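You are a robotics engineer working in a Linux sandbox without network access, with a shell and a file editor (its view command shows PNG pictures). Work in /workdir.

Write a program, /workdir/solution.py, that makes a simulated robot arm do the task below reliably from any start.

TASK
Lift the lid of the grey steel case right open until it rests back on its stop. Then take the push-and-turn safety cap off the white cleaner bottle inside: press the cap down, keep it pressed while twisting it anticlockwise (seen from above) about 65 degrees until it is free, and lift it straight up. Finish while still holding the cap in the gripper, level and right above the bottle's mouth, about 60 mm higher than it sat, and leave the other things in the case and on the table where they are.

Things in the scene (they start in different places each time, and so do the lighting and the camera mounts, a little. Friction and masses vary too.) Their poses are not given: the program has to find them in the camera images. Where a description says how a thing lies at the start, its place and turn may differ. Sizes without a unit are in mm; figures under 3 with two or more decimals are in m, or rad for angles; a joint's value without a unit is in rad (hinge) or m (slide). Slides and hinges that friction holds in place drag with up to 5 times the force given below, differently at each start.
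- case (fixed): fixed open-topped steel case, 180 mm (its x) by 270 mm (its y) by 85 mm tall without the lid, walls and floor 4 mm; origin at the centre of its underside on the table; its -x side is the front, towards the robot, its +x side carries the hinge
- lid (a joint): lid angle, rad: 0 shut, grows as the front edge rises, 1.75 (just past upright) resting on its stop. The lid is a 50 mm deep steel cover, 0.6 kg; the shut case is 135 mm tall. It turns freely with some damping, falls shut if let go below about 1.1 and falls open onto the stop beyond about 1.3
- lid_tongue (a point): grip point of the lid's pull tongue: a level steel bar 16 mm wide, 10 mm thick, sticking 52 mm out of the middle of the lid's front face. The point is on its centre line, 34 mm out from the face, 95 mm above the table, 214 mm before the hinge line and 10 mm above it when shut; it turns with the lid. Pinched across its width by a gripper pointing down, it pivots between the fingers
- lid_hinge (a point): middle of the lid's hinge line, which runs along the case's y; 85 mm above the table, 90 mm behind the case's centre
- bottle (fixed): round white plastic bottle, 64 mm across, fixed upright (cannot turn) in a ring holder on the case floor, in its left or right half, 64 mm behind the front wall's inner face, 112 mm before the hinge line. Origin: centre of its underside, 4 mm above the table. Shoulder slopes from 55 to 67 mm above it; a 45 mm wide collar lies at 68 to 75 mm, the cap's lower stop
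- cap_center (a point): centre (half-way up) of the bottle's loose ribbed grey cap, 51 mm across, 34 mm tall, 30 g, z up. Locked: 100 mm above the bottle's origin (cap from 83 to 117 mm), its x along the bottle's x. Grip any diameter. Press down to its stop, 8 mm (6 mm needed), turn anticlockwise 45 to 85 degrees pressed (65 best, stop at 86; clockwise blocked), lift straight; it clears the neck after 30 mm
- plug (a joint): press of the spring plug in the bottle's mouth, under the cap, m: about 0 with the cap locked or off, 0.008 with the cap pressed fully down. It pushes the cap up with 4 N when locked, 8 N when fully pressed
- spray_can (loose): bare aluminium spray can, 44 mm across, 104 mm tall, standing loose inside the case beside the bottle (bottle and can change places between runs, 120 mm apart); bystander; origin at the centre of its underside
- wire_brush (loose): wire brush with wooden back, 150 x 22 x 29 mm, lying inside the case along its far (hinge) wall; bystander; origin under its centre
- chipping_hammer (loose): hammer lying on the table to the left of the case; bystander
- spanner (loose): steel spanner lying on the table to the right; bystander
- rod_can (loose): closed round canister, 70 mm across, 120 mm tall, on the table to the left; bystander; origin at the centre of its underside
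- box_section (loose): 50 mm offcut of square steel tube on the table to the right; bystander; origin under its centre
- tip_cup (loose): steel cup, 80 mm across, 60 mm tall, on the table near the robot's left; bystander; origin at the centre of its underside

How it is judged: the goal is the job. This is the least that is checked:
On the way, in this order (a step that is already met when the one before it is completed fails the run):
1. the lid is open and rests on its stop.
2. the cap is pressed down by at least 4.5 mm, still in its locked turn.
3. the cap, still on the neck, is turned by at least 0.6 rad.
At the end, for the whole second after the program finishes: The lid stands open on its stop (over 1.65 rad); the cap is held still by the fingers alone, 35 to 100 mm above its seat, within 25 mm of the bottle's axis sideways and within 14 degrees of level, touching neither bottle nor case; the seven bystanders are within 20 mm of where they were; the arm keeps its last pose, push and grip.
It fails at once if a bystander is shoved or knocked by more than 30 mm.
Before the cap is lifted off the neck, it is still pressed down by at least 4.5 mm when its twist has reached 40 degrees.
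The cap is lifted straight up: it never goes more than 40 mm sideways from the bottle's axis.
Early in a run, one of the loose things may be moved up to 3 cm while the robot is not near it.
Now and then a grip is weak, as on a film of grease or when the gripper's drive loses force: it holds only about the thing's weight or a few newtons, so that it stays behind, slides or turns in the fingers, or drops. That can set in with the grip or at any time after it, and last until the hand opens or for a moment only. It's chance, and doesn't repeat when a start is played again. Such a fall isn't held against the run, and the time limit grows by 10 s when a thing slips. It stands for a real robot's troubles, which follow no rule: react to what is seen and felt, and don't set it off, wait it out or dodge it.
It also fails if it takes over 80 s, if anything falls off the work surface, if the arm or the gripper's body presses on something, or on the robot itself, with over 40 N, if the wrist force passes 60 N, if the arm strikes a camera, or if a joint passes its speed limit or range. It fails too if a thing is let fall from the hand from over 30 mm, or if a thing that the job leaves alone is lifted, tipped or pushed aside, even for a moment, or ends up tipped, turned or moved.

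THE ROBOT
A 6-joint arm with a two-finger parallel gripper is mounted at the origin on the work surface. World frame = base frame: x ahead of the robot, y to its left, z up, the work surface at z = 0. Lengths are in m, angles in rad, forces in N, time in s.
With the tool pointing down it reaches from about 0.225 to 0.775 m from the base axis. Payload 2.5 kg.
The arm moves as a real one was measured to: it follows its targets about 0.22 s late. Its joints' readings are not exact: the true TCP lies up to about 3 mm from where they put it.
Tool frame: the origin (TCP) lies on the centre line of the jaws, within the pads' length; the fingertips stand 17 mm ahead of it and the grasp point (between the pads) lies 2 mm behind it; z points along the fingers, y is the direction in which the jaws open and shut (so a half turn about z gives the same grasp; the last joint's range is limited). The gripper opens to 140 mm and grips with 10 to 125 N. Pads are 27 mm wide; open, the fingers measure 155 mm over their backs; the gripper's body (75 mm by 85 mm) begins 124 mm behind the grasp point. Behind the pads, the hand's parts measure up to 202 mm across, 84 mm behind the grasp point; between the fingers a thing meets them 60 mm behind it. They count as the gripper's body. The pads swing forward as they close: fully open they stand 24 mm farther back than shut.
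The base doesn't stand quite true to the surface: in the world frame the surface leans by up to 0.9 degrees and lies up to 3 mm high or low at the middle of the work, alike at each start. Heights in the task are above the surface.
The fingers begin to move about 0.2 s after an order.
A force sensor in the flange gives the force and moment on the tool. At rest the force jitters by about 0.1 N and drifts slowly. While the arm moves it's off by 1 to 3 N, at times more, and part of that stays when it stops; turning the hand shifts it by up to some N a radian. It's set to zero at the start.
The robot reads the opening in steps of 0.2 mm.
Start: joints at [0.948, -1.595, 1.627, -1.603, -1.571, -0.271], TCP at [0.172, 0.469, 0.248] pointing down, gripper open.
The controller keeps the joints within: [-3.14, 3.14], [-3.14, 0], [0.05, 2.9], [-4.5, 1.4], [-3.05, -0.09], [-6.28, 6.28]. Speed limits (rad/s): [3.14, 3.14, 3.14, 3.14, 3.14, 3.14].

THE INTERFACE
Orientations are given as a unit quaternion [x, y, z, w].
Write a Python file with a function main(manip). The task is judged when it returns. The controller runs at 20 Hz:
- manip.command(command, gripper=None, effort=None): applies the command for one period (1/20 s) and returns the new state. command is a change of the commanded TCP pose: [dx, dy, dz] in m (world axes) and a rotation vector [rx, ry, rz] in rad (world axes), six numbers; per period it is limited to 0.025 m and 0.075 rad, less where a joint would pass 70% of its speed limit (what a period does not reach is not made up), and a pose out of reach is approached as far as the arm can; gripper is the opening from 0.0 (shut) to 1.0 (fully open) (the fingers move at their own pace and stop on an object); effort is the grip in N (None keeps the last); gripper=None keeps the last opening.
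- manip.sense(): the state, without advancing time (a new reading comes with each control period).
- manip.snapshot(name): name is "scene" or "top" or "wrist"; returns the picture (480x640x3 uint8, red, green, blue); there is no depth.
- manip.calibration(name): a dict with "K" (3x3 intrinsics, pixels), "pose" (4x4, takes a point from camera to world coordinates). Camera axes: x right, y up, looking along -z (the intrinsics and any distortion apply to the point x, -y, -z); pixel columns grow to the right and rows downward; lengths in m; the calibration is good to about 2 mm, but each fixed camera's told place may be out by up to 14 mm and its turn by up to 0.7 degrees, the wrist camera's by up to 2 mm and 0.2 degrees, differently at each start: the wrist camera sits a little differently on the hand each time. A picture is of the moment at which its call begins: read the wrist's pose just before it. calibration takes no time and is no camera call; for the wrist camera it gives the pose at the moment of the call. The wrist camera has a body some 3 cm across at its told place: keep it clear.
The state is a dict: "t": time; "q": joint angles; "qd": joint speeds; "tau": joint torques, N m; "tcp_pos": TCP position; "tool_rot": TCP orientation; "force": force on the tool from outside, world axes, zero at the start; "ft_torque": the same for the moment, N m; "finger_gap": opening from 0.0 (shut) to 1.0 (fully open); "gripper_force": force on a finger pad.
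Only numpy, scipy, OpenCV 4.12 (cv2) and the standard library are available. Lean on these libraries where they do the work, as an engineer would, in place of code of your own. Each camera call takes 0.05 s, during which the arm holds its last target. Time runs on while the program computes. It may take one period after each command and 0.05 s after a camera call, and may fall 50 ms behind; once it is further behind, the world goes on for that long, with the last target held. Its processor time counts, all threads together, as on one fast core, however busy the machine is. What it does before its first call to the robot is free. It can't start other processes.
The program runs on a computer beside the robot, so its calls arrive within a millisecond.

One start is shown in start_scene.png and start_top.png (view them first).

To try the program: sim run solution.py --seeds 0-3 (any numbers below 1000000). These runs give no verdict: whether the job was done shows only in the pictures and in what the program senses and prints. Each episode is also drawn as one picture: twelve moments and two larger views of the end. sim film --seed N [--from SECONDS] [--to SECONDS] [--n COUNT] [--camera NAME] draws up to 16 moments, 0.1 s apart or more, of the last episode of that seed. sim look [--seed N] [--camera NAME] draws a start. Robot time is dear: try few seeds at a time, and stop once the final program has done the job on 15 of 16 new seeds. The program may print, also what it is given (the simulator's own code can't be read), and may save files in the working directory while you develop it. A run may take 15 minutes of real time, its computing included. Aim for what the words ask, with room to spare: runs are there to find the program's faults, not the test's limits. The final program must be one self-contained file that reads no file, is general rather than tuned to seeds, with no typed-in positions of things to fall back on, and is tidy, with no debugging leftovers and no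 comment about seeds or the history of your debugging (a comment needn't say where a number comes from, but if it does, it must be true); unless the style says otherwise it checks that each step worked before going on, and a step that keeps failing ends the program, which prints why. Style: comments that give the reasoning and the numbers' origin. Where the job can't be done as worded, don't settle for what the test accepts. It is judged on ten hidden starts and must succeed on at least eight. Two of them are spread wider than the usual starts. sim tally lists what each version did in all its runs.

View /workdir/start_scene.png

View /workdir/start_top.png

```bash
cd /workdir; ls -la; sim --help; sim run --help; sim look --help; sim film --help; python3 -c "import cv2,scipy,numpy;print(cv2.__version__,scipy.__version__,numpy.__version__)"; nproc
```

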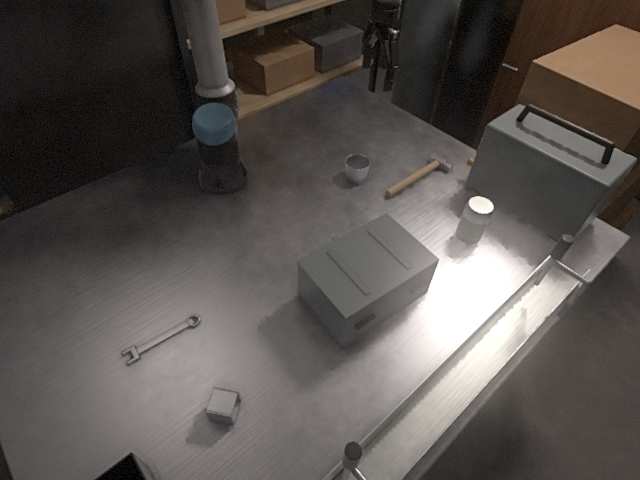

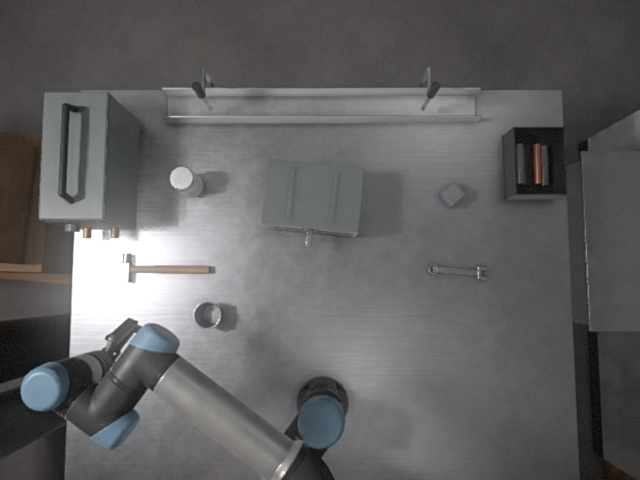

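```text
total 764
drwxr-xr-x  3 agent agent   4096 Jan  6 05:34 .
drwxr-xr-x 23 root  root    4096 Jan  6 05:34 ..
drwxr-xr-x  2 agent agent   4096 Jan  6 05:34 pics
-rw-r--r--  1 agent agent 403506 Jan  1  1970 start_scene.png
-rw-r--r--  1 agent agent 363067 Jan  1  1970 start_top.png
usage: sim [-h] {run,look,film,tally} ...

positional arguments:
  {run,look,film,tally}

options:
  -h, --help            show this help message and exit
usage: sim run [-h] [--seeds SEEDS] [--film] program

positional arguments:
  program

options:
  -h, --help     show this help message and exit
  --seeds SEEDS
  --film
usage: sim look [-h] [--seed SEED] [--camera CAMERA]

options:
  -h, --help       show this help message and exit
  --seed SEED
  --camera CAMERA
usage: sim film [-h] [--seed SEED] [--from START] [--to STOP] [--n N]
                [--camera CAMERA]

options:
  -h, --help       show this help message and exit
  --seed SEED
  --from START
  --to STOP
  --n N
  --camera CAMERA
4.12.0 1.16.1 2.3.5
4
```

```bash
cd /workdir; for s in 1 2 3; do sim look --seed $s --camera top; done; sim look --seed 1 --camera wrist; sim look --seed 1; ls pics; sim tally
```

```text
picture: /workdir/pics/look_1.png
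picture: /workdir/pics/look_2.png
picture: /workdir/pics/look_3.png
picture: /workdir/pics/look_4.png
picture: /workdir/pics/look_5.png
look_1.png
look_2.png
look_3.png
look_4.png
look_5.png
no runs yet
```

View /workdir/pics/look_1.png

View /workdir/pics/look_2.png

View /workdir/pics/look_3.png

View /workdir/pics/look_4.png

View /workdir/pics/look_5.png

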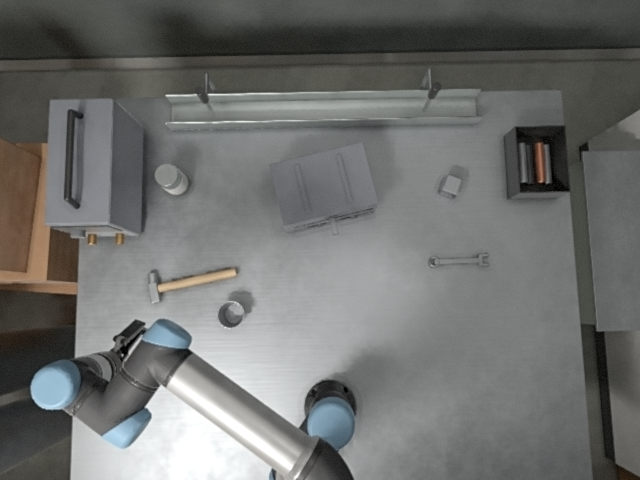

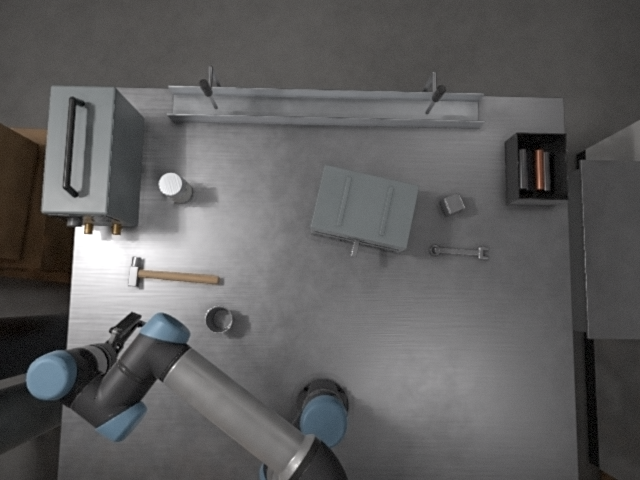

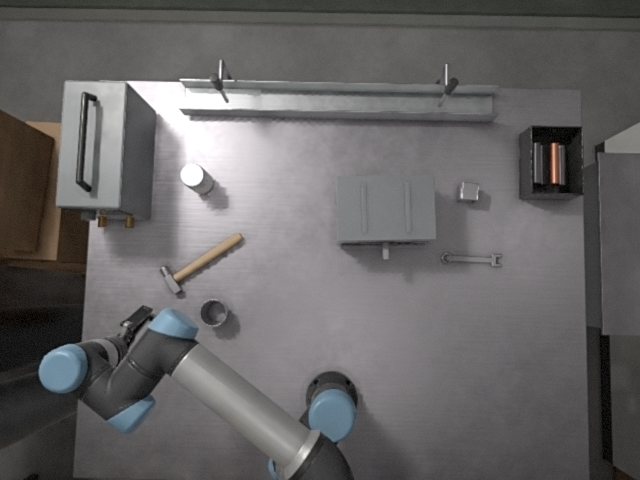

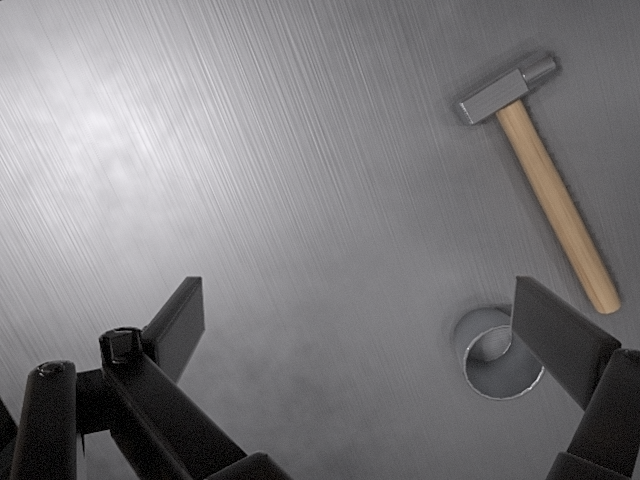

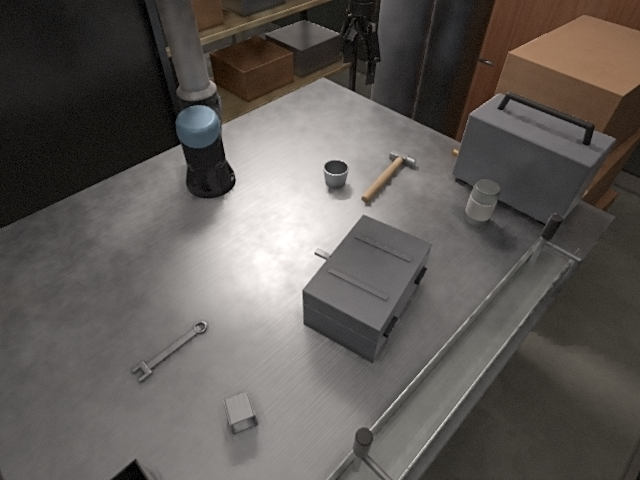

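```bash
cd /workdir; mkdir -p dev data; cat > dev/probe.py <<'E'
import numpy as np, cv2, pickle
np.set_printoptions(precision=4,suppress=True)
def main(m):
    s=m.sense(); print(s)
    for n in ("scene","top","wrist"):
        print(n,m.calibration(n))
E
sim run dev/probe.py --seeds 1
```

```text
seed 1: ran (1.3 s)
  peaks (forces smoothed over 0.04 s; joint_speed as a share of its limit): {'wrist_N': 0.02, 'joint_speed': 0.0}
  printed:
    {'t': 0.0, 'q': array([ 0.9477, -1.5945,  1.6272, -1.6035, -1.5708, -0.2713]), 'qd': array([-0.0002,  0.0002, -0.0004, -0.0002,  0.0008,  0.0004]), 'tau': array([  0.0502, -22.231 , -23.7203,  -2.6584,   0.0204,   0.0074]), 'tcp_pos': array([0.1723, 0.4694, 0.2482]), 'tool_rot': array([0.8199, 0.5725, 0.    , 0.    ]), 'force': array([0., 0., 0.]), 'ft_torque': array([0.0065, 0.0044, 0.0025]), 'gripper_force': 0.0, 'finger_gap': 0.9997499999999999}
    scene {'K': array([[421.736 ,   0.    , 316.8162],
           [  0.    , 421.736 , 235.8515],
           [  0.    ,   0.    ,   1.    ]]), 'pose': array([[ 0.7033, -0.524 ,  0.4804,  0.9607],
           [ 0.7109,  0.5145, -0.4794, -0.4858],
           [ 0.004 ,  0.6787,  0.7344,  0.8513],
           [ 0.    ,  0.    ,  0.    ,  1.    ]])}
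    top {'K': array([[481.5688,   0.    , 325.2699],
           [  0.    , 481.5688, 244.721 ],
           [  0.    ,   0.    ,   1.    ]]), 'pose': array([[-0.0198,  0.9934, -0.1128,  0.2971],
           [-0.9998, -0.0195,  0.0037,  0.0294],
           [ 0.0015,  0.1129,  0.9936,  1.4391],
           [ 0.    ,  0.    ,  0.    ,  1.    ]])}
    wrist {'K': array([[470.344 ,   0.    , 315.1304],
           [  0.    , 470.344 , 233.7857],
           [  0.    ,   0.    ,   1.    ]]), 'pose': array([[ 0.9391,  0.3332,  0.084 ,  0.1803],
           [-0.3437,  0.9107,  0.2293,  0.5537],
           [-0.    , -0.2442,  0.9697,  0.4548],
           [ 0.    ,  0.    ,  0.    ,  1.    ]])}
1 run
```

```bash
cd /workdir; for s in $(seq 0 23); do f=$(sim look --seed $s --camera top | awk '{print $2}'); mv $f data/top_$s.png; done; python3 - <<'E'
import cv2,numpy as np
ims=[cv2.imread(f'data/top_{s}.png')[90:300,190:510] for s in range(24)]
cv2.imwrite('pics/m.png',np.vstack([np.hstack(ims[i*4:i*4+4]) for i in range(6)]))
def fk(q,d1=.1625,a2=-.425,a3=-.3922,d4=.1333,d5=.0997,d6=.0996):
    T=np.diag([-1.,-1,1,1])
    for th,d,a,al in zip(q,[d1,0,0,d4,d5,d6],[0,a2,a3,0,0,0],[np.pi/2,0,0,np.pi/2,-np.pi/2,0]):
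        c,s,ca,sa=np.cos(th),np.sin(th),np.cos(al),np.sin(al)
        T=T@np.array([[c,-s*ca,s*sa,a*c],[s,c*ca,-c*sa,a*s],[0,sa,ca,d],[0,0,0,1]])
    return T
print(fk([ 0.9477, -1.5945,  1.6272, -1.6035, -1.5708, -0.2713]))
E
```

View /workdir/pics/m.png

```text
[[ 9.38755241e-01 -3.44584674e-01  5.12642748e-06  1.72799732e-01]
 [-3.44584674e-01 -9.38755241e-01  8.39412138e-07  4.68897150e-01]
 [ 4.52321211e-06 -2.55449089e-06 -1.00000000e+00  4.74958321e-01]
 [ 0.00000000e+00  0.00000000e+00  0.00000000e+00  1.00000000e+00]]
```

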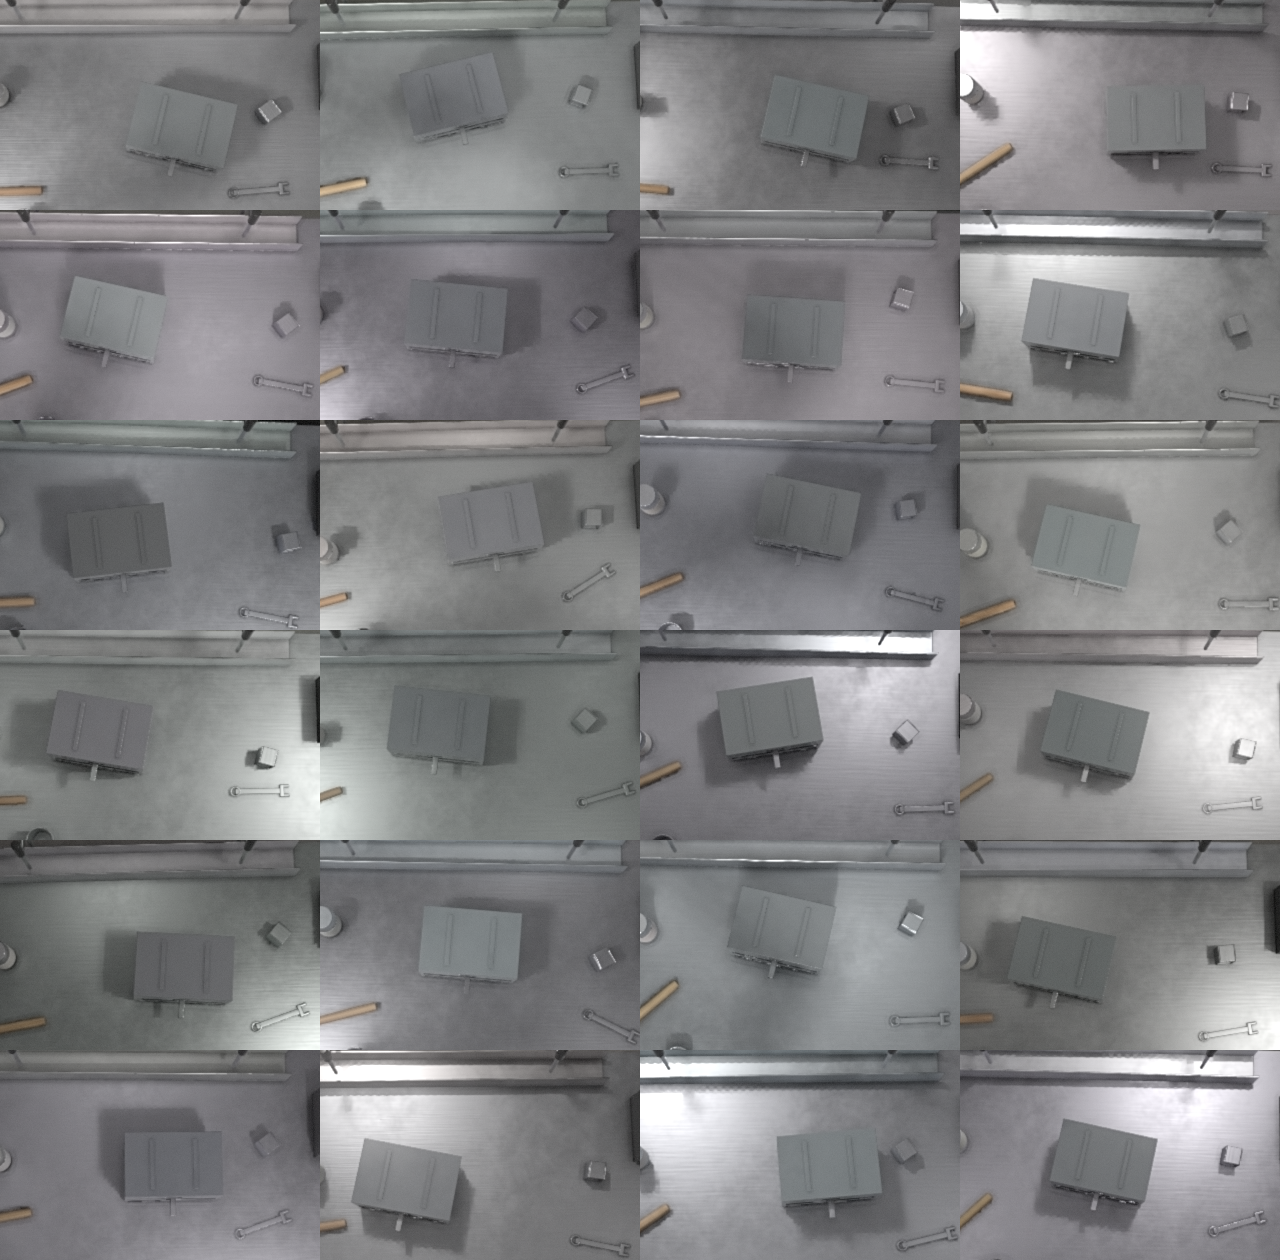

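```bash
cd /workdir; cat > dev/vis0.py <<'E'
import numpy as np, cv2, time
def project(cam,P):
    T=cam['pose'];K=cam['K']
    c=(np.asarray(P)-T[:3,3])@T[:3,:3]
    d=-c[...,2]
    return np.stack([K[0,0]*c[...,0]/d+K[0,2],-K[1,1]*c[...,1]/d+K[1,2]],-1)
def rectify(img,cam,centre,yaw,z,half,res):
    n=(np.array(half)/res).astype(int)
    c,s=np.cos(yaw),np.sin(yaw)
    src=np.float32([[0,0],[2*n[1],0],[2*n[1],2*n[0]],[0,2*n[0]]])
    a=(src[:,1]-n[0])*res;b=(src[:,0]-n[1])*res
    P=np.c_[centre[0]+c*a-s*b,centre[1]+s*a+c*b,np.full(4,z)]
    H=cv2.getPerspectiveTransform(src,project(cam,P).astype(np.float32))
    return cv2.warpPerspective(img,H,(2*n[1]+1,2*n[0]+1),flags=cv2.INTER_LINEAR|cv2.WARP_INVERSE_MAP,borderMode=cv2.BORDER_REPLICATE),n
def search(img,cam,centre,span,yaws,res):
    L=np.log(img.astype(np.float32)+10)
    out=[]
    hx,hy=int(round(.09/res)),int(round(.135/res))
    for yaw in yaws:
        R,n=rectify(L,cam,centre,yaw,.135,(span[0]+.1,span[1]+.145),res)
        seg=int(.03/res)|1
        e=[]
        for dx,dy,k in((0,1,(seg,1)),(1,0,(1,seg))):
            g=cv2.blur(cv2.Sobel(R,cv2.CV_32F,dx,dy,scale=1/8),k)
            g=cv2.transform(np.abs(g),np.ones((1,3),np.float32)/3)
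            e.append(g/(g+.012))
        ex=cv2.blur(e[0],(2*hy-seg,1));ey=cv2.blur(e[1],(1,2*hx-seg))
        H,W=ex.shape
        sides=[ex[:H-2*hx,hy:W-hy],ex[2*hx:,hy:W-hy],ey[hx:H-hx,:W-2*hy],ey[hx:H-hx,2*hy:]]
        S=np.sqrt(np.sqrt(sides[0]*sides[1]*sides[2]*sides[3]))
        _,v,_,(j,i)=cv2.minMaxLoc(S)
        a,b=(i+hx-n[0])*res,(j+hy-n[1])*res
        c,s=np.cos(yaw),np.sin(yaw)
        out.append((v,centre[0]+c*a-s*b,centre[1]+s*a+c*b,yaw))
    return sorted(out,reverse=True)
if __name__=='__main__':
    cam={'K':np.array([[481.5688,0,325.27],[0,481.5688,244.72],[0,0,1]]),'pose':np.array([[-0.0198,0.9934,-0.1128,0.2971],[-0.9998,-0.0195,0.0037,0.0294],[0.0015,0.1129,0.9936,1.4391],[0,0,0,1]])}
    ims=[]
    for s in range(24):
        im=cv2.imread(f'data/top_{s}.png');t=time.process_time()
        o=search(im,cam,(.58,0),(.2,.28),np.radians(np.arange(-40,41,2)),.003)
        v,x,y,yaw=o[0]
        oth=[q for q in o if np.hypot(q[1]-x,q[2]-y)>.04]
        print(s,np.round(o[0],3),np.round(oth[0][0],3) if oth else None,round(time.process_time()-t,2))
        c,s_=np.cos(yaw),np.sin(yaw)
        P=[(x+c*a-s_*b,y+s_*a+c*b,.135) for a,b in((-.09,-.135),(.09,-.135),(.09,.135),(-.09,.135))]
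        cv2.polylines(im,[project(cam,P).round().astype(np.int32)],True,(0,0,255))
        ims.append(im[90:300,190:510])
    cv2.imwrite('pics/m.png',np.vstack([np.hstack(ims[i*4:i*4+4]) for i in range(6)]))
E
python3 dev/vis0.py
```

View /workdir/pics/m.png

```text
0 [ 0.734  0.526 -0.104 -0.244] 0.577 0.12
1 [0.697 0.614 0.026 0.209] 0.56 0.07
2 [ 0.825  0.549 -0.085 -0.244] 0.614 0.06
3 [ 0.627  0.547 -0.147  0.   ] 0.566 0.07
4 [ 0.749  0.578  0.078 -0.244] 0.5 0.06
5 [ 0.68   0.583  0.021 -0.14 ] 0.556 0.06
6 [ 0.71   0.538 -0.029 -0.105] 0.514 0.06
7 [ 0.905  0.578  0.076 -0.175] 0.591 0.07
8 [0.828 0.543 0.068 0.105] 0.623 0.07
9 [ 0.642  0.593 -0.074  0.14 ] 0.594 0.07
10 [ 0.706  0.61  -0.066 -0.244] 0.499 0.06
11 [ 0.802  0.525  0.051 -0.244] 0.483 0.07
12 [ 0.782  0.604  0.121 -0.175] 0.506 0.07
13 [ 0.68   0.62   0.069 -0.175] 0.554 0.07
14 [0.903 0.638 0.038 0.14 ] 0.606 0.07
15 [ 0.864  0.595  0.021 -0.244] 0.51 0.07
16 [ 0.801  0.524 -0.11  -0.07 ] 0.779 0.06
17 [ 0.802  0.593 -0.019 -0.105] 0.505 0.07
18 [ 0.776  0.634  0.003 -0.279] 0.565 0.07
19 [ 0.729  0.55   0.116 -0.244] 0.715 0.07
20 [ 0.812  0.559 -0.081  0.   ] 0.537 0.07
21 [ 0.899  0.518  0.157 -0.209] 0.652 0.06
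22 [ 0.747  0.555 -0.122  0.07 ] 0.53 0.06
23 [ 0.904  0.571 -0.001 -0.244] 0.559 0.06
```

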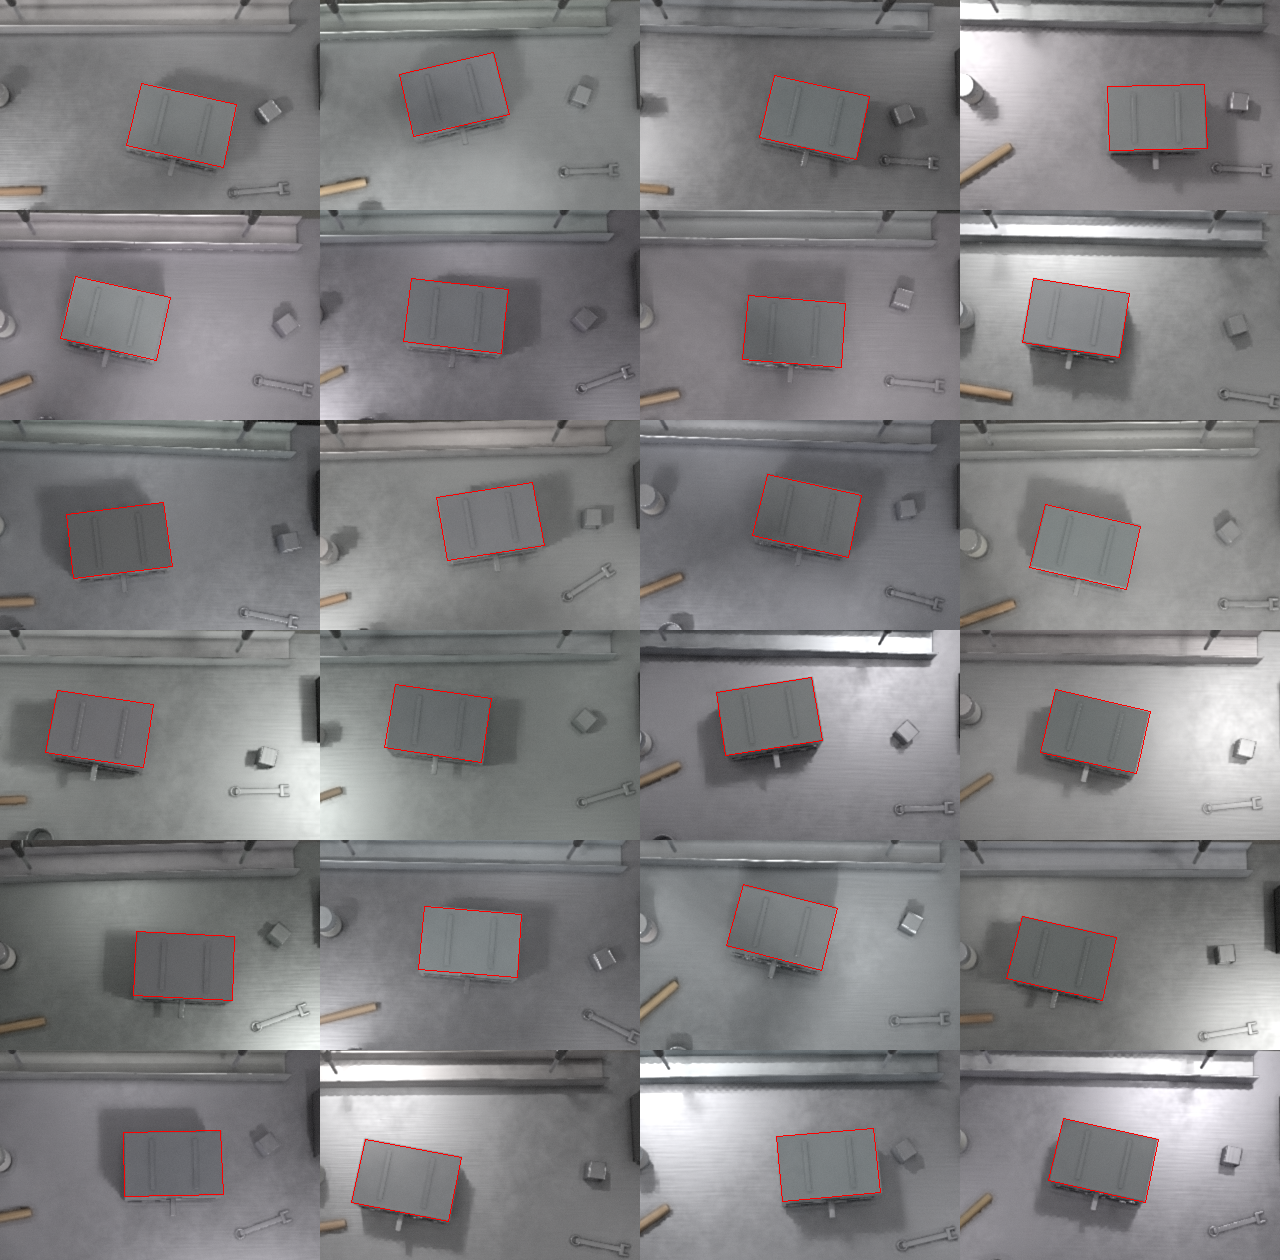

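```bash
cd /workdir; (sed '/^if __name__/,$d' dev/vis0.py; cat <<'E'
import pickle
from scipy.spatial.transform import Rotation as Rot
np.set_printoptions(precision=4,suppress=True)
def down(yaw,tilt=0): return Rot.from_euler('z',yaw)*Rot.from_euler('y',-tilt)*Rot.from_euler('x',np.pi)
class Arm:
    def __init__(s,m):
        s.m=m;s.s=m.sense();s.p=np.array(s.s['tcp_pos']);s.R=Rot.from_quat(s.s['tool_rot']);s.log=[]
    def step(s,p=None,R=None,g=None,e=None):
        p=s.p if p is None else p;R=s.R if R is None else R
        s.s=s.m.command(np.r_[p-s.p,(R*s.R.inv()).as_rotvec()],g,e);s.p=np.array(p);s.R=R
        s.log.append((s.s,s.p,s.R.as_quat()))
    def move(s,p,R,v=.25,w=.9):
        p0,R0=s.p,s.R;rv=(R*R0.inv()).as_rotvec()
        n=int(max(np.linalg.norm(p-p0)/v,np.linalg.norm(rv)/w,.3)*1.5*20)
        for i in range(1,n+1):
            u=i/n;u=u*u*(3-2*u);s.step(p0+u*(p-p0),Rot.from_rotvec(u*rv)*R0)
    def wait(s,t,g=None,e=None):
        for i in range(int(t*20)):s.step(g=g,e=e)
def main(m):
    a=Arm(m);V=[]
    def snap(n):
        c=m.calibration(n);st=m.sense();im=m.snapshot(n);V.append((n,im,c,st));return im,c
    im,c=snap('top');snap('scene')
    v,x,y,yaw=search(im,c,(.58,0),(.2,.28),np.radians(np.arange(-40,41,2)),.003)[0]
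    print(v,x,y,yaw)
    W=lambda u,v,z:np.array([x+np.cos(yaw)*u-np.sin(yaw)*v,y+np.sin(yaw)*u+np.cos(yaw)*v,z])
    a.move(W(-.09,0,.33),down(yaw));a.wait(.6);snap('wrist');print(a.s['tcp_pos']-a.p,a.s['force'])
    a.move(W(-.124,0,.2),down(yaw));a.wait(.6);snap('wrist');print(a.s['tcp_pos']-a.p,a.s['force'])
    a.wait(1.5,g=.36);snap('wrist')
    a.wait(1,g=0.);snap('wrist')
    pickle.dump((V,a.log,(x,y,yaw)),open(f'data/p_{int(x*1000)}.pkl','wb'))
    cv2.imwrite(f'pics/p_{int(x*1000)}.png',np.vstack([np.hstack([V[2][1],V[3][1]]),np.hstack([V[4][1],V[5][1]])])[...,::-1])
E
) > dev/probe.py; sim run dev/probe.py --seeds 9-10; ls pics data/*.pkl
```

```text
seed 9: ran (10.2 s)
  peaks (forces smoothed over 0.04 s; joint_speed as a share of its limit): {'wrist_N': 0.98, 'joint_speed': 0.23}
  printed:
    0.6730126142501831 0.6205153748510689 -0.0942788650794937 0.13962634015954636
    [-0.  0. -0.] [-3.2895 -2.633   0.0087]
    [0.     0.     0.0002] [-2.959  -2.5564 -0.352 ]
seed 10: ran (9.9 s)
  peaks (forces smoothed over 0.04 s; joint_speed as a share of its limit): {'wrist_N': 0.98, 'joint_speed': 0.23}
  printed:
    0.7287010550498962 0.5984331534583814 -0.08549981785699756 -0.17453292519943295
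    [-0.  0. -0.] [ 2.321   2.4804 -0.0781]
    [ 0.     -0.      0.0002] [2.5381 2.0648 0.0884]
seed 9 drawn, picture: /workdir/pics/film_3_9.png
seed 10 drawn, picture: /workdir/pics/film_3_10.png
2 run
data/p_598.pkl
data/p_620.pkl

pics:
film_3_10.png
film_3_9.png
look_1.png
look_2.png
look_3.png
look_4.png
look_5.png
m.png
p_598.png
p_620.png
```

View /workdir/pics/p_598.png

View /workdir/pics/p_620.png

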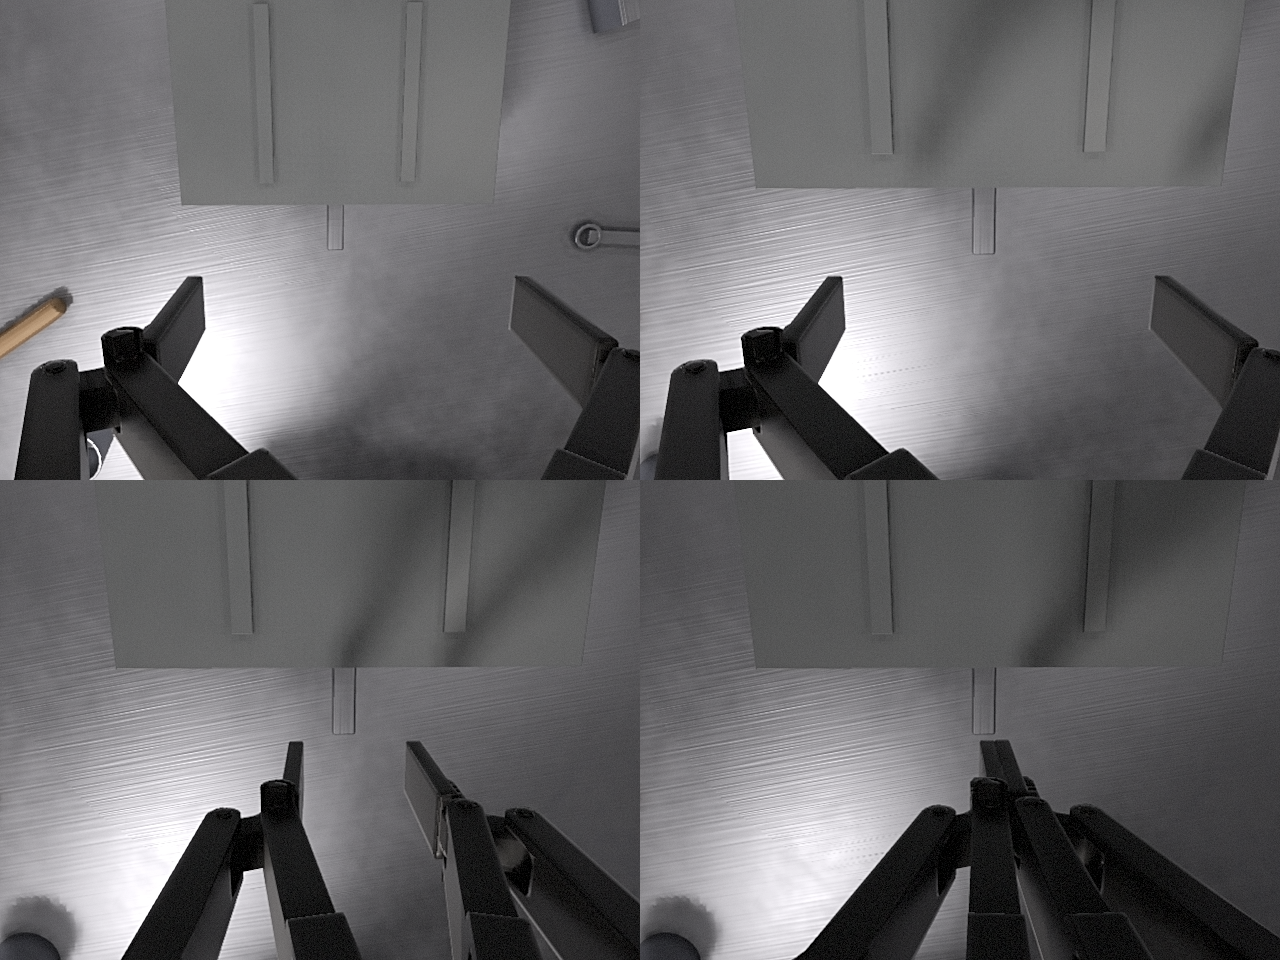

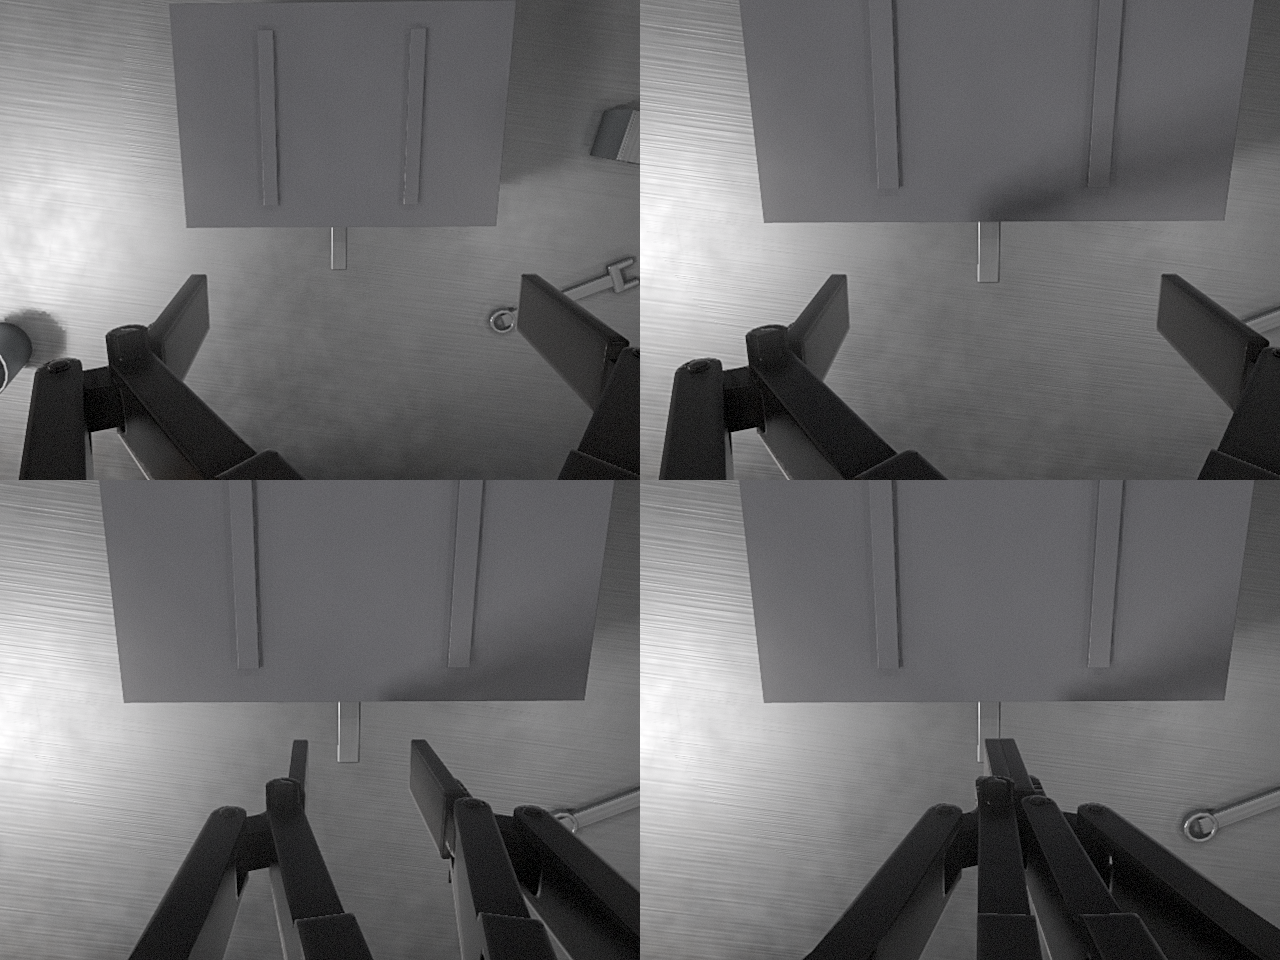

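```bash
cd /workdir; cat > dev/fit0.py <<'E'
import sys;sys.path.insert(0,'dev')
from vis0 import *
import pickle
from scipy.optimize import least_squares
from scipy.spatial.transform import Rotation as Rot
np.set_printoptions(precision=4,suppress=True)
def W(p,P):
    return np.asarray(P)@Rot.from_euler('z',p[3]).as_matrix().T+p[:3]
def segs(a,b,n):
    u=np.linspace(0,1,n+1)[:,None];P=np.array(a)*(1-u)+np.array(b)*u
    return np.stack([P[:-1],P[1:]],1)
M=np.concatenate([segs((-.09,-.13,.135),(-.09,.13,.135),12),segs((.09,-.13,.135),(.09,.13,.135),12),segs((-.085,-.135,.135),(.085,-.135,.135),8),segs((-.085,.135,.135),(.085,.135,.135),8),
 segs((-.14,-.008,.1),(-.115,-.008,.1),2),segs((-.14,.008,.1),(-.115,.008,.1),2),segs((-.142,-.006,.1),(-.142,.006,.1),1)])
def fit(im,cam,p):
    L=np.log(im.astype(np.float32)+10)
    for reach in(8,3):
        px=project(cam,W(p,M.reshape(-1,3)).reshape(-1,2,3));t=px[:,1]-px[:,0]
        n=np.c_[-t[:,1],t[:,0]]/np.linalg.norm(t,axis=1)[:,None]
        ok=((px>10)&(px<[630,470])).all((1,2))
        off=np.arange(-reach-1,reach+1.1,.5)
        G=px[:,None,None,0]+np.linspace(0,1,16)[None,:,None,None]*t[:,None,None]+off[None,None,:,None]*n[:,None,None]
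        S=cv2.remap(L,G.reshape(-1,len(off),2).astype(np.float32),None,cv2.INTER_LINEAR).reshape(len(M),16,len(off),3).mean(1)
        g=np.linalg.norm(S[:,2:]-S[:,:-2],axis=2);o=off[1:-1]
        k=g[:,1:-1].argmax(1)+1;i=np.arange(len(M));a,b,c=g[i,k-1],g[i,k],g[i,k+1]
        d=o[k]+.5*np.clip(.5*(a-c)/(a-2*b+c-1e-9),-1,1)
        tg=px.mean(1)+d[:,None]*n
        f=lambda p:((project(cam,W(p,M.reshape(-1,3)).reshape(-1,2,3)).mean(1)-tg)*n).sum(1)[ok]
        r=least_squares(f,p,loss='cauchy',f_scale=.7,x_scale=.001);p=r.x
    return p,r.fun
for f in('598','620'):
    V,log,(x,y,yaw)=pickle.load(open(f'data/p_{f}.pkl','rb'))
    for k in(2,3):
        _,im,cam,st=V[k]
        if k==2:
            o=search(im,cam,(x,y),(.05,.05),yaw+np.radians(np.arange(-4,4.1,1)),.0015)[0];print(o)
            p=np.array([o[1],o[2],0,o[3]])
        p,r=fit(im,cam,p);print(p,r.round(1))
        if k==2:
            R,n=rectify(im,cam,p[:2],p[3],.135+p[2],(.16,.16),.0005);cv2.imwrite(f'pics/r_{f}.png',R)
    print(V[5][2]['K'])
    T=V[5][2]['pose'];st=V[5][3];R=Rot.from_quat(st['tool_rot']);print(R.inv().apply(T[:3,3]-st['tcp_pos']))
    for k in (3,4,5):
        st=V[k][3];g=st['finger_gap']*.07
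        print(g*2,[project(V[k][2],st['tcp_pos']+R.apply([[.0135,-g,z],[.0135,g,z]])).round(1).tolist() for z in(.017,-.007)])
    for s,p,q in log[::4]: print(round(s['t'],2),(s['tcp_pos']-p).round(4),s['force'].round(2),s['ft_torque'].round(3),round(s['finger_gap'],3),round(s['gripper_force'],1))
E
python3 dev/fit0.py
```

View /workdir/pics/r_620.png

```text
(0.46891239285469055, np.float64(0.5855686642554678), np.float64(-0.08042488755716903), np.float64(-0.15707963267948966))
[ 0.5837 -0.0794  0.0009 -0.1643] [-0.   2.5  1.1 -2.   0.8 -3.5 -1.5  0.1  0.   1.9 -0.6 -0.6  2.7 -0.5
 -0.5 -0.6  0.6  0.3  0.2  0.1  0.1 -0.2 -0.2 -0.  -0.   0.1  0.   0.2
 -2.2  0.  -2.6  0.4  2.7]
[ 0.5843 -0.08    0.001  -0.1708] [ 2.2  0.1 -0.1 -0.2 -0.3  0.5 -0.6  2.3 -0.7  0.   0.2 -0.  -0.1 -0.3
  0.1  0.1  0.  -0.5 -0.5 -0.1  0.2  0.5 -2.7  0.3  1.5  0.1  2.5]
[[470.344    0.     315.1304]
 [  0.     470.344  233.7857]
 [  0.       0.       1.    ]]
[ 0.0819 -0.0216 -0.2066]
0.139965 [[[217.5, 257.3], [499.3, 257.5]], [[206.7, 273.0], [519.7, 273.3]]]
0.050375 [[[307.7, 257.4], [409.1, 257.4]], [[306.9, 273.1], [419.5, 273.2]]]
0.0 [[[358.4, 257.4], [358.4, 257.4]], [[363.2, 273.1], [363.2, 273.1]]]
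0.15 [-0.0002  0.0003 -0.    ] [-0.09  0.23  0.02] [ 0.001 -0.005 -0.001] 1.0 0.0
0.35 [-0.0036  0.0057 -0.0009] [-0.42  0.33  0.32] [0.01  0.01  0.004] 1.0 0.0
0.55 [-0.0084  0.0135 -0.0021] [-0.56  1.05  0.05] [0.013 0.022 0.002] 1.0 0.0
0.75 [-0.013   0.021  -0.0032] [ 0.17  0.76 -0.03] [ 0.025  0.012 -0.002] 1.0 0.0
0.95 [-0.0169  0.0276 -0.0041] [-0.17  0.63 -1.  ] [ 0.03   0.011 -0.006] 1.0 0.0
1.15 [-0.0202  0.0332 -0.0049] [-0.15  0.33  0.78] [ 0.005  0.006 -0.005] 1.0 0.0
1.35 [-0.0228  0.0378 -0.0056] [-0.01  1.01 -0.23] [0.024 0.014 0.002] 1.0 0.0
1.55 [-0.0248  0.0414 -0.0061] [-0.39  1.14 -0.99] [ 0.01   0.009 -0.005] 1.0 0.0
1.75 [-0.0263  0.0441 -0.0065] [-0.26  1.73  0.57] [-0.018  0.008  0.004] 1.0 0.0
1.95 [-0.0271  0.0457 -0.0068] [-0.21  2.42 -0.11] [-0.041  0.015  0.007] 1.0 0.0
2.15 [-0.0275  0.0464 -0.0069] [1.34 2.1  0.38] [-0.055  0.004 -0.012] 1.0 0.0
2.35 [-0.0272  0.046  -0.0068] [ 1.34  1.58 -0.47] [-0.038  0.002 -0.001] 1.0 0.0
2.55 [-0.0264  0.0445 -0.0066] [1.59 2.05 0.94] [-0.039  0.008  0.002] 1.0 0.0
2.75 [-0.0249  0.0419 -0.0061] [ 1.25  1.92 -1.37] [-0.06   0.008  0.   ] 1.0 0.0
2.95 [-0.0228  0.0382 -0.0055] [ 1.71  3.29 -0.45] [-0.058  0.008 -0.013] 1.0 0.0
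3.15 [-0.0201  0.0335 -0.0048] [1.13 1.43 0.21] [-0.065  0.035  0.001] 1.0 0.0
3.35 [-0.0167  0.0277 -0.004 ] [ 2.    2.19 -0.83] [-0.077  0.018 -0.017] 1.0 0.0
3.55 [-0.0127  0.0209 -0.003 ] [ 2.31  2.25 -0.9 ] [-0.055  0.001 -0.018] 1.0 0.0
3.75 [-0.008   0.0131 -0.0019] [2.85 1.35 0.92] [-0.072  0.018 -0.004] 1.0 0.0
3.95 [-0.0028  0.0047 -0.0007] [3.34 2.4  0.21] [-0.092  0.031 -0.015] 1.0 0.0
4.15 [-0.0005  0.0009 -0.0002] [ 2.49  2.25 -0.11] [-0.047  0.028 -0.01 ] 1.0 0.0
4.35 [-0.0001  0.0002 -0.    ] [ 2.47  2.73 -0.3 ] [-0.054  0.044 -0.024] 1.0 0.0
4.6 [ 0.0004 -0.0001  0.0015] [ 2.5   2.36 -0.15] [-0.047  0.039 -0.008] 1.0 0.0
4.8 [ 0.0067 -0.0012  0.0253] [2.38 1.82 1.49] [-0.058  0.026 -0.009] 1.0 0.0
5.0 [ 0.0123 -0.0023  0.0457] [2.59 1.75 1.26] [-0.052  0.05   0.01 ] 1.0 0.0
5.2 [ 0.0122 -0.0024  0.0442] [1.72 2.44 0.03] [-0.043  0.059  0.004] 1.0 0.0
5.4 [ 0.0053 -0.0011  0.0187] [ 3.38  2.04 -0.78] [-0.049  0.105  0.001] 1.0 0.0
5.6 [ 0.001  -0.0002  0.0037] [2.31 2.33 0.41] [-0.058  0.073 -0.01 ] 1.0 0.0
5.8 [ 0.0002 -0.      0.0006] [1.94 1.75 0.39] [-0.043  0.057 -0.001] 1.0 0.0
6.05 [ 0.     -0.      0.0001] [ 2.68  2.12 -0.04] [-0.049  0.056  0.003] 1.0 0.0
6.25 [ 0. -0.  0.] [ 2.65  2.38 -0.43] [-0.049  0.028 -0.008] 0.929 0.0
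6.45 [-0.  0. -0.] [ 2.7   2.34 -0.06] [-0.048  0.039 -0.012] 0.572 0.0
6.65 [ 0. -0. -0.] [ 2.37  2.2  -0.11] [-0.043  0.045 -0.007] 0.36 0.0
6.85 [-0.  0. -0.] [2.37 2.18 0.19] [-0.045  0.043 -0.011] 0.36 0.0
7.05 [ 0.  0. -0.] [2.46 2.39 0.16] [-0.048  0.055  0.   ] 0.36 0.0
7.25 [-0.  0. -0.] [2.4  2.09 0.05] [-0.05   0.043 -0.007] 0.36 0.0
7.45 [ 0. -0. -0.] [2.47 2.1  0.22] [-0.049  0.056 -0.004] 0.36 0.0
7.7 [ 0. -0. -0.] [2.39 2.03 0.06] [-0.046  0.045 -0.004] 0.36 0.0
7.9 [ 0. -0. -0.] [ 2.52  2.23 -0.16] [-0.05   0.051 -0.007] 0.111 0.0
8.1 [ 0. -0. -0.] [2.63 2.07 0.  ] [-0.046  0.049 -0.006] 0.0 0.0
8.3 [ 0. -0. -0.] [2.53 2.33 0.08] [-0.042  0.048 -0.006] 0.0 0.0
8.5 [ 0. -0. -0.] [ 2.45  2.02 -0.17] [-0.051  0.052 -0.005] 0.0 0.0
(0.841115415096283, np.float64(0.6086321580261701), np.float64(-0.09594894229101449), np.float64(0.13962634015954636))
[ 0.6084 -0.0959  0.002   0.1469] [-0.   0.5  0.5  0.4  0.2  0.1  0.  -0.1 -0.4 -0.4 -0.2 -0.  -0.6 -0.9
  0.2  0.3  0.3  0.1 -0.  -0.3 -0.2 -0.1  0.1  0.2  0.2  0.2 -0.  -0.
 -2.5 -2.5 -2. ]
[ 0.6084 -0.0962  0.0024  0.1454] [ 0.3  0.2  0.1 -0.  -0.3 -0.3  0.4  0.2  0.  -0.1 -0.3 -0.1 -0.7 -0.8
  0.6  0.2  0.1 -0.4 -0.2  0.   0.2  0.4  2.3  0.4 -0.6 -3.1 -2.6]
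[[470.344    0.     315.1304]
 [  0.     470.344  233.7857]
 [  0.       0.       1.    ]]
[ 0.0819 -0.0216 -0.2066]
0.139965 [[[217.5, 257.3], [499.3, 257.5]], [[206.7, 273.0], [519.7, 273.3]]]
0.050375 [[[307.7, 257.3], [409.1, 257.4]], [[306.9, 273.1], [419.5, 273.2]]]
0.0 [[[358.4, 257.4], [358.4, 257.4]], [[363.2, 273.1], [363.2, 273.1]]]
0.15 [-0.0002  0.0003 -0.    ] [-0.05  0.04 -0.12] [-0.003 -0.005 -0.003] 1.0 0.0
0.35 [-0.0033  0.0052 -0.0008] [ 0.04  0.27 -0.09] [ 0.028  0.015 -0.004] 1.0 0.0
0.55 [-0.0078  0.0125 -0.0018] [-0.32  0.78 -0.23] [ 0.028  0.007 -0.015] 1.0 0.0
0.75 [-0.012   0.0195 -0.0027] [-0.5  -0.21 -0.13] [0.032 0.007 0.006] 1.0 0.0
0.95 [-0.0157  0.0257 -0.0036] [ 0.07  0.07 -0.5 ] [0.035 0.002 0.017] 1.0 0.0
1.15 [-0.0189  0.0312 -0.0043] [ 0.13 -0.17 -0.47] [0.019 0.006 0.002] 1.0 0.0
1.35 [-0.0215  0.0357 -0.0049] [ 0.02 -0.33 -0.72] [ 0.02  -0.011  0.   ] 1.0 0.0
1.55 [-0.0236  0.0395 -0.0054] [-0.37 -1.76 -0.41] [0.026 0.004 0.014] 1.0 0.0
1.75 [-0.0252  0.0424 -0.0058] [-0.07 -1.83 -0.85] [ 0.026 -0.009  0.01 ] 1.0 0.0
1.95 [-0.0263  0.0444 -0.0062] [-1.14 -2.31 -1.05] [ 0.007 -0.017  0.027] 1.0 0.0
2.15 [-0.027   0.0457 -0.0064] [-0.73 -0.99 -0.37] [ 0.014 -0.023  0.032] 1.0 0.0
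2.35 [-0.0271  0.046  -0.0064] [-1.34 -1.91 -0.5 ] [ 0.014 -0.02   0.028] 1.0 0.0
2.55 [-0.0268  0.0454 -0.0063] [-1.29 -1.45 -0.64] [ 0.004 -0.028  0.033] 1.0 0.0
2.75 [-0.026   0.0439 -0.006 ] [-1.61 -2.34 -0.1 ] [ 0.002 -0.04   0.045] 1.0 0.0
2.95 [-0.0246  0.0415 -0.0056] [-1.39 -2.29  0.03] [-0.001 -0.04   0.061] 1.0 0.0
3.15 [-0.0227  0.0381 -0.0051] [-2.44 -1.73 -1.03] [-0.012 -0.042  0.056] 1.0 0.0
3.35 [-0.0203  0.0339 -0.0045] [-2.62 -3.01  0.71] [-0.01  -0.04   0.062] 1.0 0.0
3.55 [-0.0173  0.0287 -0.0038] [-2.57 -3.37 -1.33] [-0.009 -0.047  0.058] 1.0 0.0
3.75 [-0.0137  0.0227 -0.003 ] [-3.15 -2.95 -0.97] [-0.019 -0.041  0.063] 1.0 0.0
3.95 [-0.0096  0.0159 -0.0022] [-3.01 -2.66 -0.53] [-0.027 -0.05   0.067] 1.0 0.0
4.15 [-0.005   0.0082 -0.0012] [-2.84 -2.43 -0.64] [-0.035 -0.06   0.075] 1.0 0.0
4.35 [-0.0012  0.0019 -0.0003] [-2.81 -2.42 -0.05] [-0.003 -0.038  0.065] 1.0 0.0
4.55 [-0.0002  0.0003 -0.0001] [-3.17 -2.18  0.05] [-0.001 -0.035  0.078] 1.0 0.0
4.75 [-0.      0.0001 -0.    ] [-3.19 -2.4  -0.16] [ 0.014 -0.024  0.085] 1.0 0.0
5.0 [0.003  0.0004 0.0114] [-3.04 -2.62  0.07] [ 0.022 -0.045  0.086] 1.0 0.0
5.2 [0.0101 0.0012 0.0377] [-3.23 -2.7   1.28] [ 0.021 -0.051  0.07 ] 1.0 0.0
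5.4 [0.0132 0.0013 0.0481] [-1.94 -3.07  0.21] [ 0.016 -0.041  0.072] 1.0 0.0
5.6 [0.0095 0.0008 0.0339] [-3.02 -3.01 -0.25] [0.018 0.002 0.08 ] 1.0 0.0
5.8 [0.0024 0.0002 0.0085] [-3.1  -3.01 -1.08] [0.015 0.007 0.081] 1.0 0.0
6.0 [0.0004 0.     0.0016] [-3.38 -2.49 -0.16] [ 0.01  -0.022  0.075] 1.0 0.0
6.2 [0.0001 0.     0.0003] [-3.04 -2.5  -0.34] [ 0.011 -0.022  0.071] 1.0 0.0
6.45 [0. 0. 0.] [-2.88 -2.83 -0.3 ] [ 0.009 -0.027  0.085] 1.0 0.0
6.65 [-0.  0.  0.] [-3.05 -2.62 -0.62] [ 0.007 -0.046  0.07 ] 0.752 0.0
6.85 [ 0.  0. -0.] [-2.74 -2.89 -0.49] [ 0.006 -0.028  0.07 ] 0.394 0.0
7.05 [-0.  0. -0.] [-2.75 -2.75 -0.05] [ 0.009 -0.016  0.079] 0.36 0.0
7.25 [-0.  0. -0.] [-2.95 -3.05 -0.4 ] [ 0.016 -0.031  0.078] 0.36 0.0
7.45 [ 0.  0. -0.] [-2.96 -2.7  -0.15] [ 0.019 -0.026  0.075] 0.36 0.0
7.65 [ 0.  0. -0.] [-2.92 -2.96 -0.22] [ 0.017 -0.024  0.073] 0.36 0.0
7.9 [ 0.  0. -0.] [-2.81 -2.69 -0.29] [ 0.015 -0.029  0.077] 0.36 0.0
8.1 [0. 0. 0.] [-2.91 -2.94 -0.43] [ 0.01  -0.021  0.087] 0.289 0.0
8.3 [ 0.  0. -0.] [-2.8  -2.78 -0.55] [ 0.016 -0.027  0.072] 0.001 0.0
8.5 [ 0.  0. -0.] [-2.97 -2.71 -0.29] [ 0.014 -0.023  0.076] 0.0 0.0
8.7 [0. 0. 0.] [-3.06 -2.82 -0.48] [ 0.013 -0.024  0.076] 0.0 0.0
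```

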